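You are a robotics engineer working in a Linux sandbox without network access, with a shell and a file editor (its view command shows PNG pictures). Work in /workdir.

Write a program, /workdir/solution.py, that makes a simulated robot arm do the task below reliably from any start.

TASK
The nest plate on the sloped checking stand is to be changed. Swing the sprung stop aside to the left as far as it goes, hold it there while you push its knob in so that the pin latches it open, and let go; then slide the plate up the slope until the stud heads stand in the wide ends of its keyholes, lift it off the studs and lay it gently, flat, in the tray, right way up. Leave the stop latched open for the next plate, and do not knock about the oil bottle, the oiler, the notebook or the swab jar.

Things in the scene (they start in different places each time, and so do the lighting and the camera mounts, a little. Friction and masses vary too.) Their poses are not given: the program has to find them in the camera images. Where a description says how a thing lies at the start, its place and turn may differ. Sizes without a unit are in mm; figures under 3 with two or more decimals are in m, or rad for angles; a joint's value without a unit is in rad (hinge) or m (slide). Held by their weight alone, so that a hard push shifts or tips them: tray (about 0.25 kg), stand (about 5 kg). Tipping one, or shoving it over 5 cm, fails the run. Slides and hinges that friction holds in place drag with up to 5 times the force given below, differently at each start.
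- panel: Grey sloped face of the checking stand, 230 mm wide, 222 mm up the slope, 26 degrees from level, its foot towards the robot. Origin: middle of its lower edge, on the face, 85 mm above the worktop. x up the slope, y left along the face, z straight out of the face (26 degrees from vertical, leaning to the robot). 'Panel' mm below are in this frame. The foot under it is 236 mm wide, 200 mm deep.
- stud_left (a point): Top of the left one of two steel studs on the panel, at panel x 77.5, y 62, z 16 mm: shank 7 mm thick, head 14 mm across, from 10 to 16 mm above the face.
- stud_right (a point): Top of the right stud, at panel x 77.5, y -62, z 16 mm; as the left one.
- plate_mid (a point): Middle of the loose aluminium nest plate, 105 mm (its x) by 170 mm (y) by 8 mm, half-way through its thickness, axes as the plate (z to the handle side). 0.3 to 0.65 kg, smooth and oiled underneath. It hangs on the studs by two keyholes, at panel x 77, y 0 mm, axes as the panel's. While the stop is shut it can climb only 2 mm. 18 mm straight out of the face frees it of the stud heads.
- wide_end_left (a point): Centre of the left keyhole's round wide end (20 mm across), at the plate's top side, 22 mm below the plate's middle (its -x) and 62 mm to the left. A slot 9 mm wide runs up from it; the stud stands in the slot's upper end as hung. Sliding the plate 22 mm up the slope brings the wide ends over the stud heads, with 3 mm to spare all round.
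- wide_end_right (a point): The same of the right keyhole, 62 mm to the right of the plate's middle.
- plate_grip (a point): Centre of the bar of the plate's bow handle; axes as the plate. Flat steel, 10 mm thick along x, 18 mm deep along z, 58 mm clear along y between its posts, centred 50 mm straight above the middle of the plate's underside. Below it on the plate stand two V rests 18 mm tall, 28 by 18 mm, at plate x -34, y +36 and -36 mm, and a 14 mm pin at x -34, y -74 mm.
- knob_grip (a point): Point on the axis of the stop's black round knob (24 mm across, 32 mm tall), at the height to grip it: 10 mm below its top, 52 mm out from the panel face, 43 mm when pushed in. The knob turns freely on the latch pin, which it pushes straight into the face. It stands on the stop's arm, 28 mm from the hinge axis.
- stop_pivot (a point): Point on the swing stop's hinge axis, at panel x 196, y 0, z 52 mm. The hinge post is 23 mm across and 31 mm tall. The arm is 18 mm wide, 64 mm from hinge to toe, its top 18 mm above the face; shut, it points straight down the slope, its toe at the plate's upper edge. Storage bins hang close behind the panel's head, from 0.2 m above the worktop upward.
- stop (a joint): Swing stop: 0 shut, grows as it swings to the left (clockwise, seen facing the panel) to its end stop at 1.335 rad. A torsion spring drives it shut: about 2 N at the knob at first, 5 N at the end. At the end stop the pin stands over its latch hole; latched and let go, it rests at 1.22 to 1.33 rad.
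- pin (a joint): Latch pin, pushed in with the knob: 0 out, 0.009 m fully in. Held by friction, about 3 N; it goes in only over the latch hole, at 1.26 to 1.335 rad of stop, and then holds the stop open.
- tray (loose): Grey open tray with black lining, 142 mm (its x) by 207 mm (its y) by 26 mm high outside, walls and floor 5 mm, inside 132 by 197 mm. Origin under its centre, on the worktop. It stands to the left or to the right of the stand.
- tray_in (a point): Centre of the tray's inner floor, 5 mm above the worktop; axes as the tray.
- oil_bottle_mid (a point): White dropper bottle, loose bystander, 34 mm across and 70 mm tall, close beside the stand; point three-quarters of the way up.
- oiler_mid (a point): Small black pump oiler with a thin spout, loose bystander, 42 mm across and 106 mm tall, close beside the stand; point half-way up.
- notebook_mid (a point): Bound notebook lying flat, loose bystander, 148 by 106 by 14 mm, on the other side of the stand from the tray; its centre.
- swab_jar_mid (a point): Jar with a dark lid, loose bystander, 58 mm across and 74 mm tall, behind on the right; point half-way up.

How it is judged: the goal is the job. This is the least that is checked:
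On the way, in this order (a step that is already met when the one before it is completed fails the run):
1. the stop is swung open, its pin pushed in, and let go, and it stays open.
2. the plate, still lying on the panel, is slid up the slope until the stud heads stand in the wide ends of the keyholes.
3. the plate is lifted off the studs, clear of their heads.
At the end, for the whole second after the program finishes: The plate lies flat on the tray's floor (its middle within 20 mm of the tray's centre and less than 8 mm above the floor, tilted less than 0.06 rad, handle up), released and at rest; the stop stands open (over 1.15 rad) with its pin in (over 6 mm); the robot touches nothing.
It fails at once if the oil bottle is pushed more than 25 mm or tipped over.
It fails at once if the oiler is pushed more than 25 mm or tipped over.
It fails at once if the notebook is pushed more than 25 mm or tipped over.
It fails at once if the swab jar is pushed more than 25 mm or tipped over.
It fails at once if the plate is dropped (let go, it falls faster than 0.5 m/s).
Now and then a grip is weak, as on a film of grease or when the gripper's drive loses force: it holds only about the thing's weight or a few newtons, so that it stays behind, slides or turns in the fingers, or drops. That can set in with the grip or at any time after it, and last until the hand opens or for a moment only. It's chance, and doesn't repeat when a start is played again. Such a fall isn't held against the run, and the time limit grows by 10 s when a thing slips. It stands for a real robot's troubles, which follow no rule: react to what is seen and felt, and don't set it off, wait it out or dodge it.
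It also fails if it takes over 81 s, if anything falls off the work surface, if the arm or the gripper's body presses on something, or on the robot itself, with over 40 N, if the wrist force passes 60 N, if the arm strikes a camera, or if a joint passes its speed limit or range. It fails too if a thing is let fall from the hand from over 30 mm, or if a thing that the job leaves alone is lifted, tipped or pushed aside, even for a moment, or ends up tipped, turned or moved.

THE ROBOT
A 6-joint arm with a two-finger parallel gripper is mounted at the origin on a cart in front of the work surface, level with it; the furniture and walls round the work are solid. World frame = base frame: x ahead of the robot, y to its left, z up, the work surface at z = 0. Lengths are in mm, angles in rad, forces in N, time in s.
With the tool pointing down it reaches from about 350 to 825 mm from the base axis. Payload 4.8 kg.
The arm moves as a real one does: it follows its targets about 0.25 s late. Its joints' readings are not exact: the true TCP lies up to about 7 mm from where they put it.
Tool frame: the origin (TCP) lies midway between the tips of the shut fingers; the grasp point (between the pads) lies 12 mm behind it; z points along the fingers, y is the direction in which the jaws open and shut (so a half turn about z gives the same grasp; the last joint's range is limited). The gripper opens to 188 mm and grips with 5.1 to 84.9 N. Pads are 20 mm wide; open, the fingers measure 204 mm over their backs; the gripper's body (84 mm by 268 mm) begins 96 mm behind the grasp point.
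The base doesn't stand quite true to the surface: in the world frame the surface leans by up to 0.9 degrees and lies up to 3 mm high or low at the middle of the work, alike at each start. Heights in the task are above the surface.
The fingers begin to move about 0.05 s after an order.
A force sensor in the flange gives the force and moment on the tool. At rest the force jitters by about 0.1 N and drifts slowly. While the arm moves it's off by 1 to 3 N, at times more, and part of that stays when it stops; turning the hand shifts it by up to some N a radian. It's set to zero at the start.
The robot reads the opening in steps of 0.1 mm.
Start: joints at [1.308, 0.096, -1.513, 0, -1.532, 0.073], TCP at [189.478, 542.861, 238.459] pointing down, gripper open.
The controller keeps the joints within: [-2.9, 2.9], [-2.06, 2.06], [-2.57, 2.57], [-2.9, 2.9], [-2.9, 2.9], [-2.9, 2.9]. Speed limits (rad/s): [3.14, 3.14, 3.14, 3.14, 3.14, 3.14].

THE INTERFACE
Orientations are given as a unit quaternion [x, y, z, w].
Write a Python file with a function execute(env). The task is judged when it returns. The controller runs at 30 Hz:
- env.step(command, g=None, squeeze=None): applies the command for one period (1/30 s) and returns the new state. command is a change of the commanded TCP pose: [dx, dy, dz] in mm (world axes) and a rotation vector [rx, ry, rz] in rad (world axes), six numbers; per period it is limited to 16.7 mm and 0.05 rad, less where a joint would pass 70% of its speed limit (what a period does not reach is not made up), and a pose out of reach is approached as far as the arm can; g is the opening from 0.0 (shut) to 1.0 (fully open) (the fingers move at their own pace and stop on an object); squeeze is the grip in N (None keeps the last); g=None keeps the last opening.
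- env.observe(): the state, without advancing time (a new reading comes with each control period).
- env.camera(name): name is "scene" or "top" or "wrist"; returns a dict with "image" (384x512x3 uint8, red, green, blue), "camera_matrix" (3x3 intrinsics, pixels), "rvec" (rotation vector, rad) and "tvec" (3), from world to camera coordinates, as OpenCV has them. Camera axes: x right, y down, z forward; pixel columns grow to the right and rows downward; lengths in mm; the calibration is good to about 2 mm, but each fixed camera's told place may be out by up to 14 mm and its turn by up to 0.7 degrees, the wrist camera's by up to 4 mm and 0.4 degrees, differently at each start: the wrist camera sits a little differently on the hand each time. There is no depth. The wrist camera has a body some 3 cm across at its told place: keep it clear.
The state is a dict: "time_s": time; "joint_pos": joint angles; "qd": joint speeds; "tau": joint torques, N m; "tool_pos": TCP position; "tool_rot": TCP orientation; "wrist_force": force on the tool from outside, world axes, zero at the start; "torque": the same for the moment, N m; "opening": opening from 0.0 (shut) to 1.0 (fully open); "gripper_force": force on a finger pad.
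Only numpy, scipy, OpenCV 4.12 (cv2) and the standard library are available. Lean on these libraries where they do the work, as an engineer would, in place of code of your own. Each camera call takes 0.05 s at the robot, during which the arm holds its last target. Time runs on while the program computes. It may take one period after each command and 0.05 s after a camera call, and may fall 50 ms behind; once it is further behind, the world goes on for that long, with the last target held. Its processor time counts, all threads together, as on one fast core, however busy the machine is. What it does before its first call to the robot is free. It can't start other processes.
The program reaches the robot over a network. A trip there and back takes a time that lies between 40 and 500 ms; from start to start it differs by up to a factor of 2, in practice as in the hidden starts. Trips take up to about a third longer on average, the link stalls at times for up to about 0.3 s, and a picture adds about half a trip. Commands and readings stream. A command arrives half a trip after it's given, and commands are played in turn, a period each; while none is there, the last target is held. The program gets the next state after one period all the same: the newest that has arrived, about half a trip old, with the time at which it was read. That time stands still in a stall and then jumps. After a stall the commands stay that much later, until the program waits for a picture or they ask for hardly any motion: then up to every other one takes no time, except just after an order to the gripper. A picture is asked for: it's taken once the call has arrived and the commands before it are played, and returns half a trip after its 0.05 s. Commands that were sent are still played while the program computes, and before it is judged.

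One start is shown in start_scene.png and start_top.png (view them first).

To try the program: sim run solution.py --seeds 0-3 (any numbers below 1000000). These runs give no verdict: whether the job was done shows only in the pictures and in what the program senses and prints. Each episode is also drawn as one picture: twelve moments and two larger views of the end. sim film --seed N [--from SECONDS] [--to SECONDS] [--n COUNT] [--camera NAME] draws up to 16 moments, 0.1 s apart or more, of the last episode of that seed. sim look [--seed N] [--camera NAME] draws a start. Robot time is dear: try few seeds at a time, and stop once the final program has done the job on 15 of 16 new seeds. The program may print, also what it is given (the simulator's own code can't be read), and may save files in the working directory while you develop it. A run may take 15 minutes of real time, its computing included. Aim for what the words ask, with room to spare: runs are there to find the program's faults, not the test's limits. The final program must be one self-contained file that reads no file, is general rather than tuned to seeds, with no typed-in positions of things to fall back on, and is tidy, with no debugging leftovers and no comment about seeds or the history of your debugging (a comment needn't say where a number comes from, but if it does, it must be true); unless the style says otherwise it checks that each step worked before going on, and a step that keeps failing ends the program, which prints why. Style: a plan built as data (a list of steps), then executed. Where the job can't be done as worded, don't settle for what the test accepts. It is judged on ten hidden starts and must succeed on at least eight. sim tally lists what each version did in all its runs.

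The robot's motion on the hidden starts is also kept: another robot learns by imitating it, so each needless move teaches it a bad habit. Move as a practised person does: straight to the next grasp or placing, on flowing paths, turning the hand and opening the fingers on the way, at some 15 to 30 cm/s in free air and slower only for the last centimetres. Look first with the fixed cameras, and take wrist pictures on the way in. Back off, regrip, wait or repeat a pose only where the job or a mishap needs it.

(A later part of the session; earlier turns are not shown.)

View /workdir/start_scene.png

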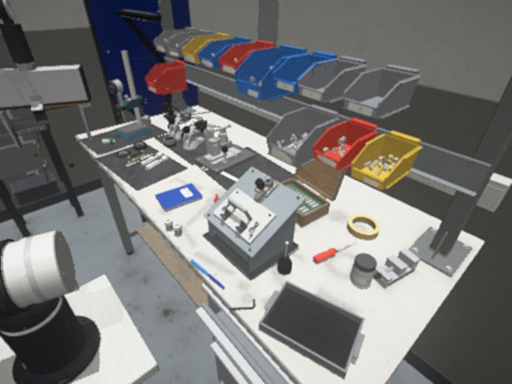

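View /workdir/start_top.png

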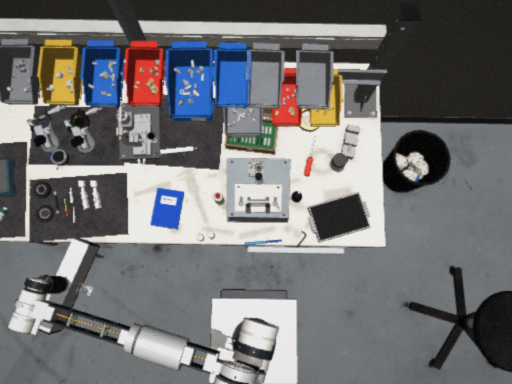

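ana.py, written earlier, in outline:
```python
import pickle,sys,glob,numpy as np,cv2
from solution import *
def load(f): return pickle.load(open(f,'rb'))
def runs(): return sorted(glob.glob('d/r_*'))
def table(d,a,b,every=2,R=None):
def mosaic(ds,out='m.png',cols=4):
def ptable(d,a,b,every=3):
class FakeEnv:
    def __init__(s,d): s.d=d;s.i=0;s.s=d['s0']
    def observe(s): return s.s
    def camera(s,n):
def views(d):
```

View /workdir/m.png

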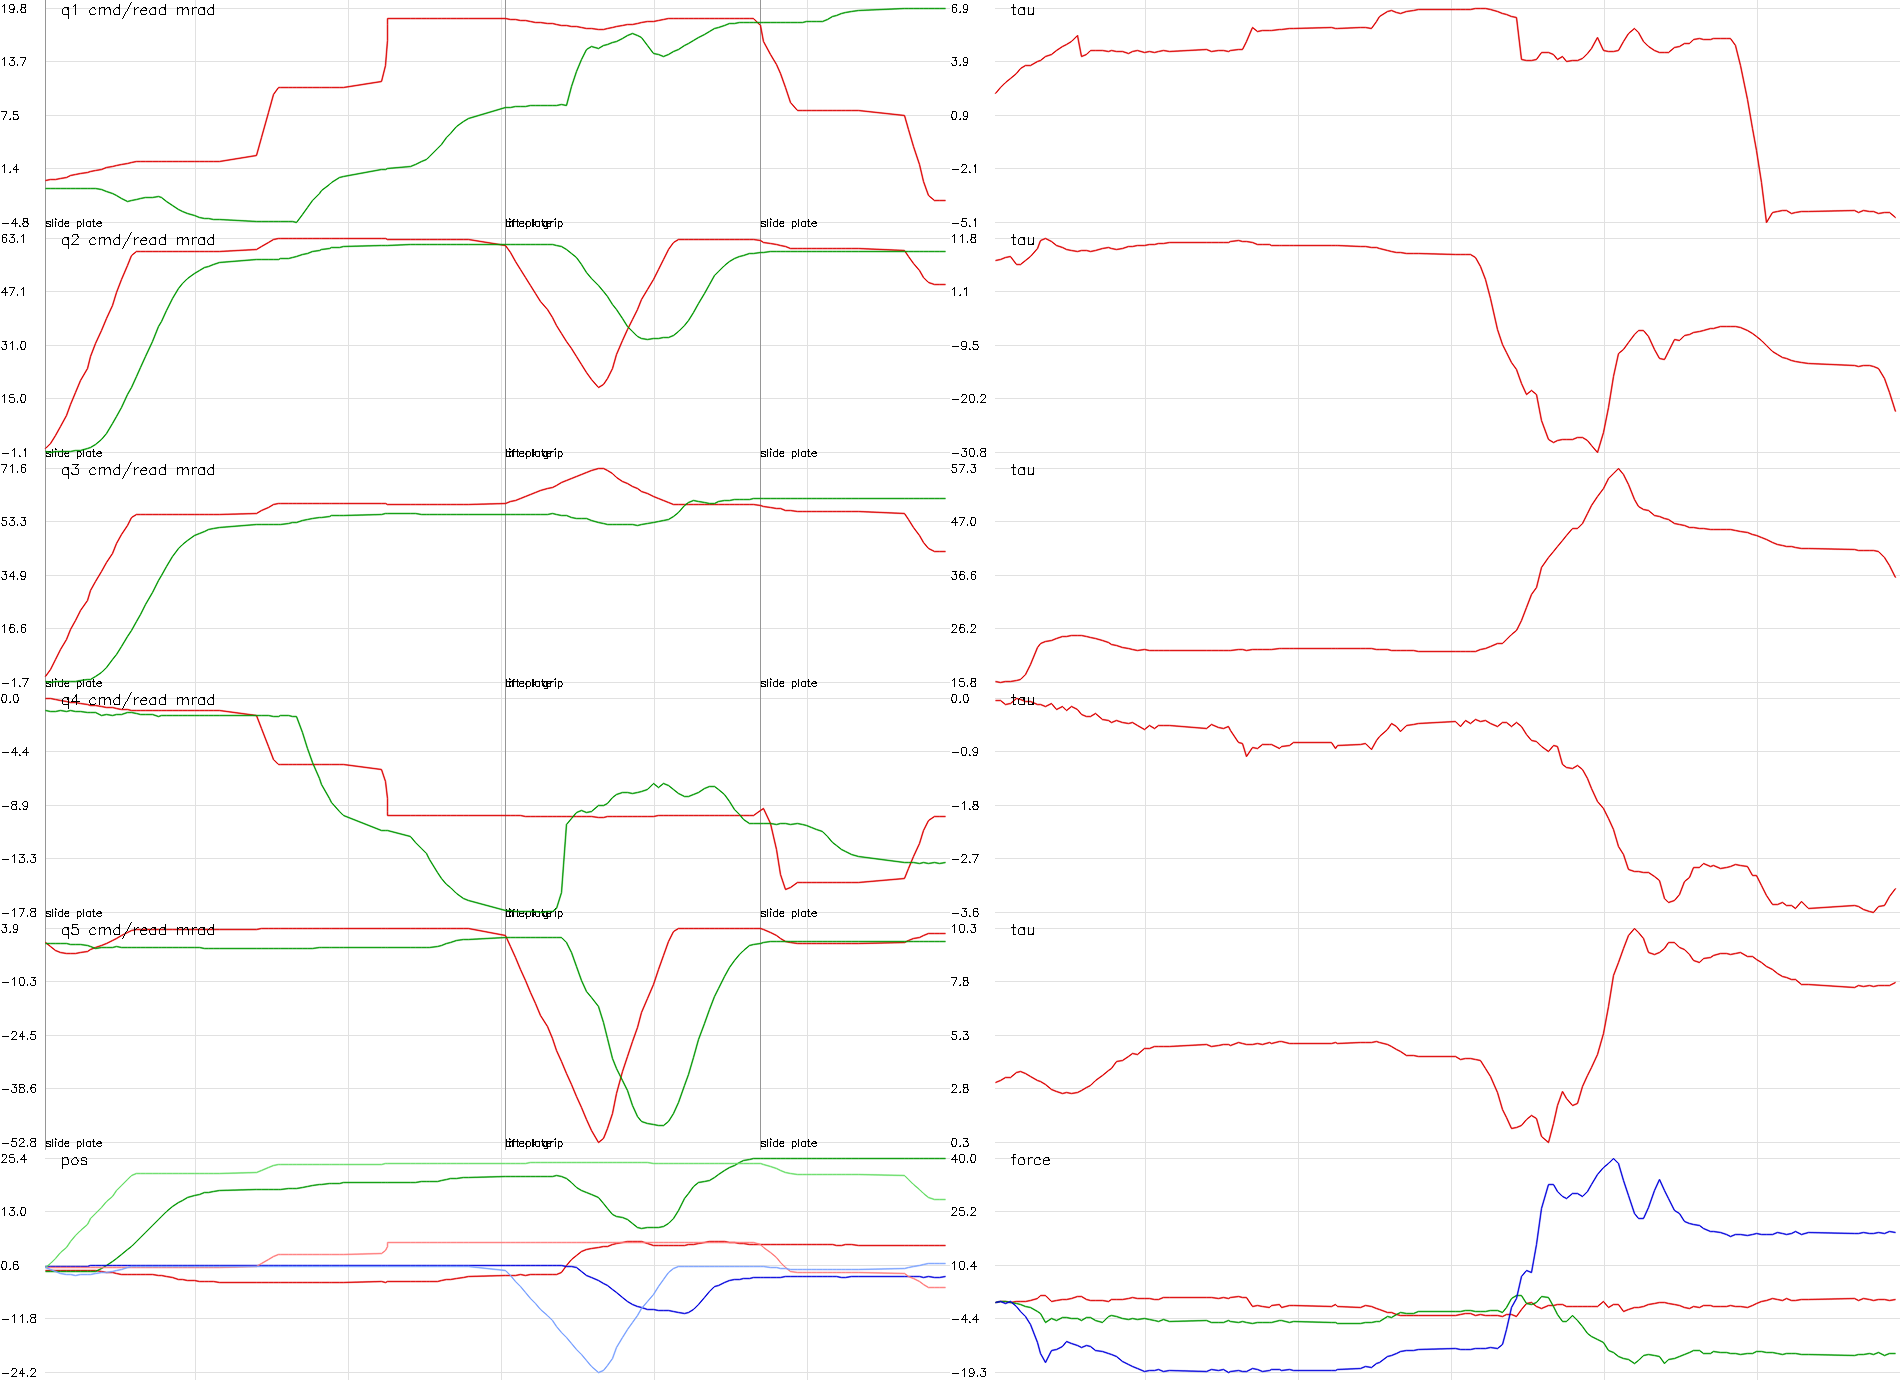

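```bash
cd /workdir; python3 -c "
from ana import *
for f in ['d/r_1799214667948.pkl','d/r_1799214671101.pkl']:
  d=load(f);m=dict(d['marks']);ptable(d,m['swing stop']-10,m['approach handle']+5,3);ptable(d,m['slide plate']-10,m['carry plate']+3,3)
"
```

```text
148 6.25 [0. 0. 0.] [-0.74 -0.16 -1.83] [0. 0. 0.] 46.0 0.0
151 6.36 [0. 0. 0.] [-0.26 -0.05 -0.87] [-0.1  0.  -0.7] 40.7 0.0
154 6.45 [0. 0. 0.] [-0.08  0.45 -0.58] [-0.7  3.7 -3.3] 23.2 45.4
157 6.56 [0. 0. 0.] [ 0.05  1.04 -0.39] [-1.   0.8 -3.5] 23.0 45.0
-- swing stop
160 6.65 [ 0.99 -2.69 -0.39] [ 0.06  1.04 -0.29] [-0.1  0.6 -3.9] 23.0 45.0
163 6.76 [ 2.06 -6.45 -0.61] [ 0.03  1.03 -0.19] [ 0.   1.  -3.7] 23.0 45.0
166 6.85 [  3.47 -10.09  -0.77] [ 0.04  1.02 -0.05] [-0.7  1.3 -3.5] 23.0 45.0
169 6.96 [  5.29 -13.55  -0.91] [0.21 0.98 0.21] [-2.2  2.9 -3.8] 23.0 45.0
172 7.03 [  7.5  -16.78  -1.02] [0.39 0.92 0.67] [-3.8  2.3 -3.8] 23.0 45.0
175 7.15 [ 10.08 -19.71  -1.13] [ 0.82 -0.92  1.  ] [-7.2  4.2 -7. ] 23.0 45.0
178 7.25 [ 13.01 -22.31  -1.22] [ 1.44 -4.35  1.  ] [-7.8  3.9 -7. ] 23.0 45.0
181 7.35 [ 16.24 -24.52  -1.31] [ 2.5  -8.04  1.03] [-8.1  2.6 -6.3] 23.0 45.0
184 7.46 [ 19.71 -26.31  -1.4 ] [  4.44 -12.61   0.98] [-7.6  2.3 -4.5] 23.0 45.0
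187 7.54 [ 23.39 -27.64  -1.47] [  6.44 -15.76   0.99] [-7.2  3.5 -4. ] 23.0 45.0
190 7.66 [ 25.   -28.07  -1.5 ] [  9.53 -19.22   0.99] [-6.5  1.6 -2.6] 23.0 45.0
193 7.75 [ 25.39 -28.16  -1.5 ] [ 12.2  -21.47   1.01] [-7.4  2.  -2.1] 23.0 45.0
196 7.85 [ 25.77 -28.26  -1.5 ] [ 15.37 -23.47   1.02] [-6.8  2.  -1.8] 23.0 45.0
199 7.95 [ 26.16 -28.35  -1.5 ] [ 18.52 -24.97   1.02] [-6.9  2.2 -1.9] 23.0 45.0
202 8.05 [ 26.55 -28.44  -1.5 ] [ 20.67 -25.77   1.03] [-5.5  3.  -0.8] 23.0 45.0
205 8.15 [ 26.94 -28.54  -1.5 ] [ 21.96 -26.12   1.03] [-6.6  2.9 -0.4] 23.0 45.0
-- push pin
208 8.25 [ 26.54 -28.44   0.46] [ 22.38 -26.21   1.07] [-7.7  3.7 -1.3] 23.0 45.0
211 8.36 [ 26.05 -28.32   2.85] [ 22.53 -26.26   1.09] [-7.9  4.  -2. ] 23.0 45.0
214 8.45 [ 25.56 -28.21   5.24] [ 22.6  -26.28   1.21] [-8.5  4.  -2.5] 23.0 45.0
217 8.55 [ 25.07 -28.09   7.62] [ 22.52 -26.3    1.71] [-7.4  4.3 -3.1] 23.0 45.0
220 8.65 [ 24.99 -28.07   8.23] [ 22.34 -26.31   2.47] [-6.8  3.8 -2.9] 23.0 45.0
223 8.76 [ 24.99 -28.07   8.58] [ 22.37 -26.3    3.71] [-6.6  3.8 -3.2] 23.0 45.0
226 8.86 [ 24.99 -28.07   8.93] [ 22.51 -26.31   5.13] [-7.9  3.4 -2.5] 23.0 45.0
229 8.95 [ 24.99 -28.07   9.28] [ 22.63 -26.32   6.22] [-8.8  3.7 -2.9] 23.0 45.0
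232 9.05 [ 24.99 -28.07   9.63] [ 22.71 -26.31   7.06] [-9.3  2.9 -2.8] 23.0 45.0
235 9.16 [ 24.99 -28.07   9.98] [ 22.71 -26.32   7.72] [-9.7  3.1 -2.9] 23.0 45.0
238 9.25 [ 24.99 -28.07  10.33] [ 22.69 -26.3    8.31] [-9.7  3.4 -2.9] 23.0 45.0
241 9.35 [ 24.99 -28.07  10.68] [ 22.81 -26.37   8.6 ] [-9.6  3.9 -4.1] 23.0 45.0
244 9.43 [ 24.99 -28.07  11.03] [ 23.24 -26.51   8.83] [-8.9  3.7 -2.7] 23.0 45.0
247 9.53 [ 24.99 -28.07  11.38] [ 23.54 -26.61   8.98] [-9.2  3.1 -4.9] 23.0 45.0
250 9.63 [ 24.99 -28.07  11.73] [ 23.75 -26.66   9.13] [-8.7  3.2 -6. ] 23.0 45.0
253 9.75 [ 24.99 -28.07  12.08] [ 24.07 -26.78   9.34] [-8.5  3.6 -6.5] 23.0 45.0
256 9.86 [ 24.99 -28.07  12.43] [ 24.32 -26.87   9.49] [-8.1  3.5 -7.4] 23.0 45.0
259 9.95 [ 24.99 -28.07  12.78] [ 24.56 -26.96   9.62] [-7.6  3.9 -8. ] 23.0 45.0
-- release knob
262 10.04 [ 25.   -27.98  12.71] [ 24.79 -27.04   9.78] [-7.4  3.4 -8.2] 23.0 45.0
265 10.15 [ 25.07 -27.22  10.15] [ 25.06 -27.13   9.94] [-7.9  3.9 -8.5] 23.0 45.0
268 10.25 [ 25.1  -26.88   9.05] [ 25.31 -27.23  10.1 ] [-7.8  3.5 -8.9] 23.0 45.0
271 10.35 [ 25.1  -26.88   9.05] [ 25.58 -27.24  10.22] [-7.5  3.  -8.8] 23.0 45.0
274 10.45 [ 25.1  -26.88   9.05] [ 25.6  -27.24  10.24] [-7.3  3.2 -8.9] 23.0 45.0
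277 10.56 [ 25.1  -26.88   9.05] [ 25.61 -27.24  10.25] [-7.4  2.8 -8.8] 23.0 45.0
280 10.65 [ 25.1  -26.88   9.05] [ 25.62 -27.25  10.23] [-7.2  2.9 -8.6] 23.0 45.0
283 10.76 [ 25.1  -26.88   9.05] [ 27.37 -27.29  10.28] [-1.9  2.2 -0.5] 34.4 0.0
-- approach handle
286 10.84 [ 25.03 -26.87   5.33] [ 27.01 -27.88  10.5 ] [0.1 0.  0.5] 44.0 0.0
379 14.52 [0. 0. 0.] [-0.02  0.12 -1.16] [0. 0. 0.] 45.6 0.0
382 14.62 [0. 0. 0.] [ 0.02  0.12 -0.56] [-0.1  0.1  0.4] 27.4 0.0
385 14.72 [0. 0. 0.] [ 0.08 -0.1  -0.35] [ 0.6 -1.5 -1.2] 9.5 55.0
388 14.82 [0. 0. 0.] [ 0.07 -0.08 -0.35] [-0.1 -0.8 -1.6] 9.5 55.0
-- slide plate
391 14.92 [ 0.01  2.46 -1.27] [ 0.05 -0.06 -0.35] [-0.2 -0.8 -2. ] 9.5 55.0
394 15.03 [ 0.05  6.31 -1.94] [ 0.05 -0.07 -0.35] [-0.4 -1.9 -4. ] 9.5 55.0
397 15.12 [ 0.11 10.22 -1.92] [ 0.04 -0.07 -0.32] [-0.5 -2.2 -6.1] 9.5 55.0
400 15.19 [ 0.18 14.12 -1.51] [ 0.05 -0.07 -0.3 ] [-0.5 -3.1 -9.8] 9.5 55.0
403 15.31 [ 0.25 17.99 -0.85] [-0.1   0.83 -0.26] [  0.2  -3.8 -15.2] 9.4 55.0
406 15.43 [ 0.32 21.57 -0.08] [-0.45  4.11 -0.28] [  1.   -4.6 -12.2] 9.4 55.0
409 15.52 [ 0.32 21.98  0.01] [-0.74  7.15 -0.27] [  0.9  -4.6 -12.2] 9.4 55.0
412 15.6 [ 0.32 21.98  0.01] [-0.75 10.02 -0.25] [  0.   -4.7 -13.4] 9.4 55.0
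415 15.72 [ 0.32 21.98  0.01] [-0.62 14.81 -0.23] [ -0.   -4.3 -15.6] 9.4 55.0
418 15.82 [ 0.32 21.98  0.01] [-0.56 17.87 -0.21] [  1.1  -5.2 -17.3] 9.4 55.0
421 15.91 [ 0.32 21.98  0.01] [-0.5  19.78 -0.2 ] [  1.   -4.7 -19.2] 9.4 55.0
424 16.01 [ 0.32 21.98  0.01] [-0.44 20.87 -0.18] [  0.4  -5.  -19.7] 9.4 55.0
-- lift plate
427 16.46 [ 0.32 21.98 -0.9 ] [-0.41 21.81 -0.16] [  0.1  -5.8 -20. ] 9.4 55.0
430 16.57 [ 0.32 21.98 -4.72] [-0.41 21.84 -0.17] [  0.3  -5.  -20.2] 9.4 55.0
433 16.68 [ 0.32 21.98 -8.71] [-0.4  21.87 -0.19] [  0.2  -5.2 -19.9] 9.4 55.0
436 16.77 [  0.32  21.98 -12.69] [-0.4  21.84 -0.17] [  0.1  -5.5 -19.4] 9.4 55.0
439 16.88 [  0.32  21.99 -16.67] [-0.41 21.82 -0.21] [  1.3  -1.5 -12.7] 9.5 55.0
442 16.97 [  0.32  21.99 -20.66] [-1.3 20.5 -0.3] [ 0.  -0.2 -1.2] 9.5 55.0
445 17.07 [  0.32  21.99 -24.64] [-2.7  17.76 -1.99] [ 0.5 -1.7  4.4] 9.5 55.0
448 17.18 [  0.32  21.99 -28.66] [-3.17 16.33 -4.27] [ 2.3  1.2 23.6] 9.5 55.3
451 17.27 [  0.32  21.99 -36.55] [ -3.    18.79 -11.03] [-0.4  0.7  2.9] 9.5 55.0
454 17.37 [  0.32  22.   -50.37] [ -2.22  20.46 -16.54] [ 0.2 -0.9  3.2] 9.5 55.0
-- carry plate
457 17.47 [ 12.6   21.26 -64.55] [ -1.51  21.25 -21.57] [ 0.1 -0.9  4.7] 9.5 55.0
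153 6.17 [0. 0. 0.] [-0.8  -0.02 -1.83] [0. 0. 0.] 46.0 0.0
156 6.26 [0. 0. 0.] [-0.33 -0.01 -0.99] [-0.3 -0.6 -0.6] 42.1 0.0
159 6.37 [0. 0. 0.] [-0.03  0.62 -0.64] [-1.8 -1.4 -2.2] 23.1 45.1
162 6.47 [0. 0. 0.] [ 0.04  0.94 -0.63] [-2.7  2.8 -4.4] 23.0 45.0
-- swing stop
165 6.58 [ 0.99 -2.69 -0.39] [ 0.07  0.93 -0.6 ] [-3.5  2.1 -5.8] 23.0 45.0
168 6.67 [ 2.06 -6.45 -0.61] [ 0.08  0.93 -0.57] [-3.6  2.4 -6.8] 23.0 45.0
171 6.76 [  3.47 -10.09  -0.78] [ 0.1   0.91 -0.58] [-3.9  2.5 -6.5] 23.0 45.0
174 6.88 [  5.28 -13.56  -0.91] [ 0.32  0.82 -0.54] [-4.8  2.7 -8.6] 23.0 45.0
177 6.97 [  7.49 -16.78  -1.03] [ 0.59 -1.02 -0.35] [-6.1  3.4 -9.2] 23.0 45.0
180 7.08 [ 10.08 -19.72  -1.13] [ 1.15 -4.   -0.09] [-8.   3.1 -8.9] 23.0 45.0
183 7.17 [ 13.   -22.31  -1.23] [ 2.06 -7.3  -0.07] [-7.2  3.7 -9.5] 23.0 45.0
186 7.26 [ 16.23 -24.52  -1.32] [  3.22 -10.2   -0.06] [-7.6  2.3 -8.3] 23.0 45.0
189 7.37 [ 19.71 -26.31  -1.4 ] [  5.26 -13.88  -0.06] [-7.7  2.5 -8.5] 23.0 45.0
192 7.45 [ 23.38 -27.65  -1.48] [  7.15 -16.45  -0.06] [-7.9  1.8 -7.4] 23.0 45.0
195 7.58 [ 24.99 -28.08  -1.51] [ 10.4  -19.81  -0.05] [-7.1  2.4 -6.6] 23.0 45.0
198 7.67 [ 25.38 -28.17  -1.51] [ 13.38 -22.04  -0.05] [-7.   1.4 -5.8] 23.0 45.0
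201 7.76 [ 25.77 -28.26  -1.51] [ 16.03 -23.59  -0.04] [-7.   2.2 -5.4] 23.0 45.0
204 7.88 [ 26.15 -28.36  -1.51] [ 19.54 -25.09  -0.05] [-7.2  1.5 -6.2] 23.0 45.0
207 7.97 [ 26.54 -28.45  -1.51] [ 21.53 -25.71  -0.04] [-7.   2.4 -5.9] 23.0 45.0
-- push pin
210 8.07 [ 26.14 -28.35   0.45] [ 22.3  -25.92  -0.  ] [-8.1  3.1 -6.6] 23.0 45.0
213 8.18 [ 25.65 -28.24   2.84] [ 22.49 -25.96   0.03] [-9.4  3.5 -8.1] 23.0 45.0
216 8.27 [ 25.16 -28.12   5.23] [ 22.62 -25.98   0.05] [-10.1   3.6  -9. ] 23.0 45.0
219 8.38 [ 24.67 -28.01   7.61] [ 22.59 -26.01   0.54] [-9.9  3.3 -9. ] 23.0 45.0
222 8.47 [ 24.6  -27.99   8.22] [ 22.37 -26.     1.35] [-8.4  2.9 -9.2] 23.0 45.0
225 8.57 [ 24.6  -27.99   8.57] [ 22.4  -26.03   2.32] [-8.5  2.6 -9.5] 23.0 45.0
228 8.66 [ 24.6  -27.99   8.92] [ 22.55 -26.1    3.5 ] [-9.9  3.8 -9.3] 23.0 45.0
231 8.78 [ 24.6  -27.99   9.27] [ 22.69 -26.16   4.79] [-10.3   5.1  -9.8] 23.0 45.0
234 8.88 [ 24.6  -27.99   9.62] [ 22.69 -26.19   5.7 ] [-10.8   5.6  -9.6] 23.0 45.0
237 8.97 [ 24.6  -27.99   9.97] [ 22.67 -26.21   6.37] [-10.2   5.1  -9.2] 23.0 45.0
240 9.06 [ 24.6  -27.99  10.32] [ 22.65 -26.22   6.86] [-10.3   5.5  -9.2] 23.0 45.0
243 9.17 [ 24.6  -27.99  10.67] [ 22.64 -26.23   7.33] [-10.3   6.   -9. ] 23.0 45.0
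-- release knob
246 9.26 [ 24.28 -27.56   9.9 ] [ 22.64 -26.24   7.69] [-10.4   6.5  -8.6] 23.0 45.0
249 9.38 [ 23.49 -26.49   7.68] [ 22.63 -26.25   8.11] [-9.5  7.1 -8.5] 23.0 45.0
252 9.47 [ 23.17 -26.07   6.79] [ 22.63 -26.25   8.45] [-10.1   7.2  -8.4] 23.0 45.0
255 9.57 [ 23.17 -26.07   6.79] [ 22.6  -26.26   8.59] [-9.5  7.2 -9.5] 23.0 45.0
258 9.68 [ 23.17 -26.07   6.79] [ 22.54 -26.25   8.62] [ -9.3   7.  -11.1] 23.0 45.0
261 9.77 [ 23.17 -26.07   6.79] [ 22.44 -26.18   8.58] [-8.7  6.2 -9.1] 23.0 45.0
264 9.88 [ 23.17 -26.07   6.79] [ 22.23 -26.09   8.5 ] [-7.2  4.8 -5.5] 23.0 45.0
267 9.97 [ 23.17 -26.07   6.79] [ 25.44 -28.16   7.88] [-0.  -0.6 -0.1] 37.8 0.0
-- approach handle
270 10.07 [ 23.1  -26.05   3.1 ] [ 24.92 -29.58   7.27] [-0.5 -1.1 -0.7] 45.0 0.0
362 13.57 [0. 0. 0.] [-0.28  0.31 -2.21] [0. 0. 0.] 46.1 0.0
365 13.67 [0. 0. 0.] [-0.08  0.19 -1.09] [ 0.2 -0.  -0.1] 31.1 0.0
368 13.77 [0. 0. 0.] [-0.06 -0.26 -0.57] [  0.8  -4.5 -12.2] 9.5 55.5
371 13.87 [0. 0. 0.] [-0.02 -0.16 -0.59] [ 0.1 -3.3 -4.8] 9.4 55.0
-- slide plate
374 13.97 [ 0.01  2.47 -1.27] [-0.01 -0.16 -0.58] [-0.1 -4.1 -7.3] 9.4 55.0
377 14.07 [ 0.06  6.33 -1.94] [-0.01 -0.16 -0.57] [ 0.2 -4.2 -8.4] 9.4 55.0
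380 14.17 [ 0.13 10.26 -1.92] [-0.   -0.16 -0.57] [-0.1 -4.2 -9.2] 9.4 55.0
383 14.27 [ 0.21 14.17 -1.51] [-0.04 -0.17 -0.52] [  0.9  -6.7 -16.8] 9.4 55.0
386 14.36 [ 0.29 18.05 -0.85] [-0.05  0.52 -0.51] [  0.7  -6.9 -17.5] 9.4 55.0
389 14.47 [ 0.37 21.65 -0.08] [-0.1   3.18 -0.51] [  0.9  -7.4 -16.8] 9.4 55.0
392 14.57 [ 0.38 22.06  0.01] [-0.15  6.27 -0.5 ] [  0.7  -7.1 -17.1] 9.4 55.0
395 14.59 [ 0.38 22.06  0.01] [-0.17  7.12 -0.5 ] [  1.5  -7.  -17.3] 9.4 55.0
398 14.59 [ 0.38 22.06  0.01] [-0.17  7.12 -0.5 ] [  1.5  -7.  -17.3] 9.4 55.0
401 14.87 [ 0.38 22.06  0.01] [-0.37 15.92 -0.44] [  1.3  -8.3 -23.8] 9.4 55.0
404 14.95 [ 0.38 22.06  0.01] [-0.4  17.17 -0.44] [  1.1  -8.4 -22.9] 9.4 55.0
407 15.07 [ 0.38 22.06  0.01] [-0.41 18.04 -0.44] [  1.2  -8.2 -22.7] 9.4 55.0
410 15.5 [ 0.59 23.04  0.02] [-0.43 18.62 -0.44] [  1.2  -7.6 -22.3] 9.4 55.0
413 15.6 [ 1.02 25.07  0.02] [-0.43 18.62 -0.44] [  1.3  -8.1 -22.2] 9.4 55.0
416 15.71 [ 1.02 25.07  0.02] [-0.45 18.62 -0.43] [  1.2  -8.  -22.6] 9.4 55.0
419 15.81 [ 1.02 25.07  0.02] [-0.43 19.04 -0.44] [  0.7  -7.9 -21.7] 9.4 55.0
422 15.9 [ 1.02 25.07  0.02] [-0.36 19.95 -0.44] [  0.5  -7.8 -20.8] 9.4 55.0
425 16.01 [ 1.02 25.07  0.02] [-0.28 20.74 -0.43] [ -0.2  -7.6 -21.3] 9.4 55.0
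-- lift plate
428 16.42 [ 1.01 25.07 -2.04] [-0.2  21.48 -0.44] [ -0.3  -8.1 -21.8] 9.4 55.0
431 16.52 [ 1.01 25.08 -6.  ] [-0.2  21.49 -0.43] [ -0.3  -7.7 -22. ] 9.4 55.0
434 16.62 [ 1.   25.08 -9.97] [-0.2  21.5  -0.43] [ -0.2  -8.  -21.5] 9.4 55.0
437 16.73 [  1.    25.08 -13.93] [-0.19 21.58 -0.43] [ -0.5  -7.7 -19.8] 9.4 55.0
440 16.82 [  0.99  25.09 -17.89] [-0.13 21.86 -0.47] [ -0.5  -6.1 -16.2] 9.4 55.0
443 16.93 [  0.98  25.09 -21.85] [-0.08 20.73 -0.96] [ 0.9 -1.7  4.1] 9.4 55.0
446 17.02 [  0.98  25.09 -25.81] [-1.08 19.57 -4.2 ] [-0.1 -2.7  5.5] 9.4 55.0
449 17.05 [  0.97  25.1  -30.37] [-1.2  20.06 -5.53] [ 0.3 -2.2  4.7] 9.4 55.0
452 17.23 [  0.95  25.11 -39.91] [ -0.31  23.56 -15.14] [ 0.9 -2.8  3.7] 9.4 55.0
455 17.32 [  2.14  25.05 -55.16] [  0.13  24.28 -19.03] [ 1.3 -2.8  4.4] 9.4 55.0
-- carry plate
458 17.43 [ 19.23  24.04 -67.02] [  0.55  24.69 -22.12] [ 1.6 -2.   4.1] 9.4 55.0
```

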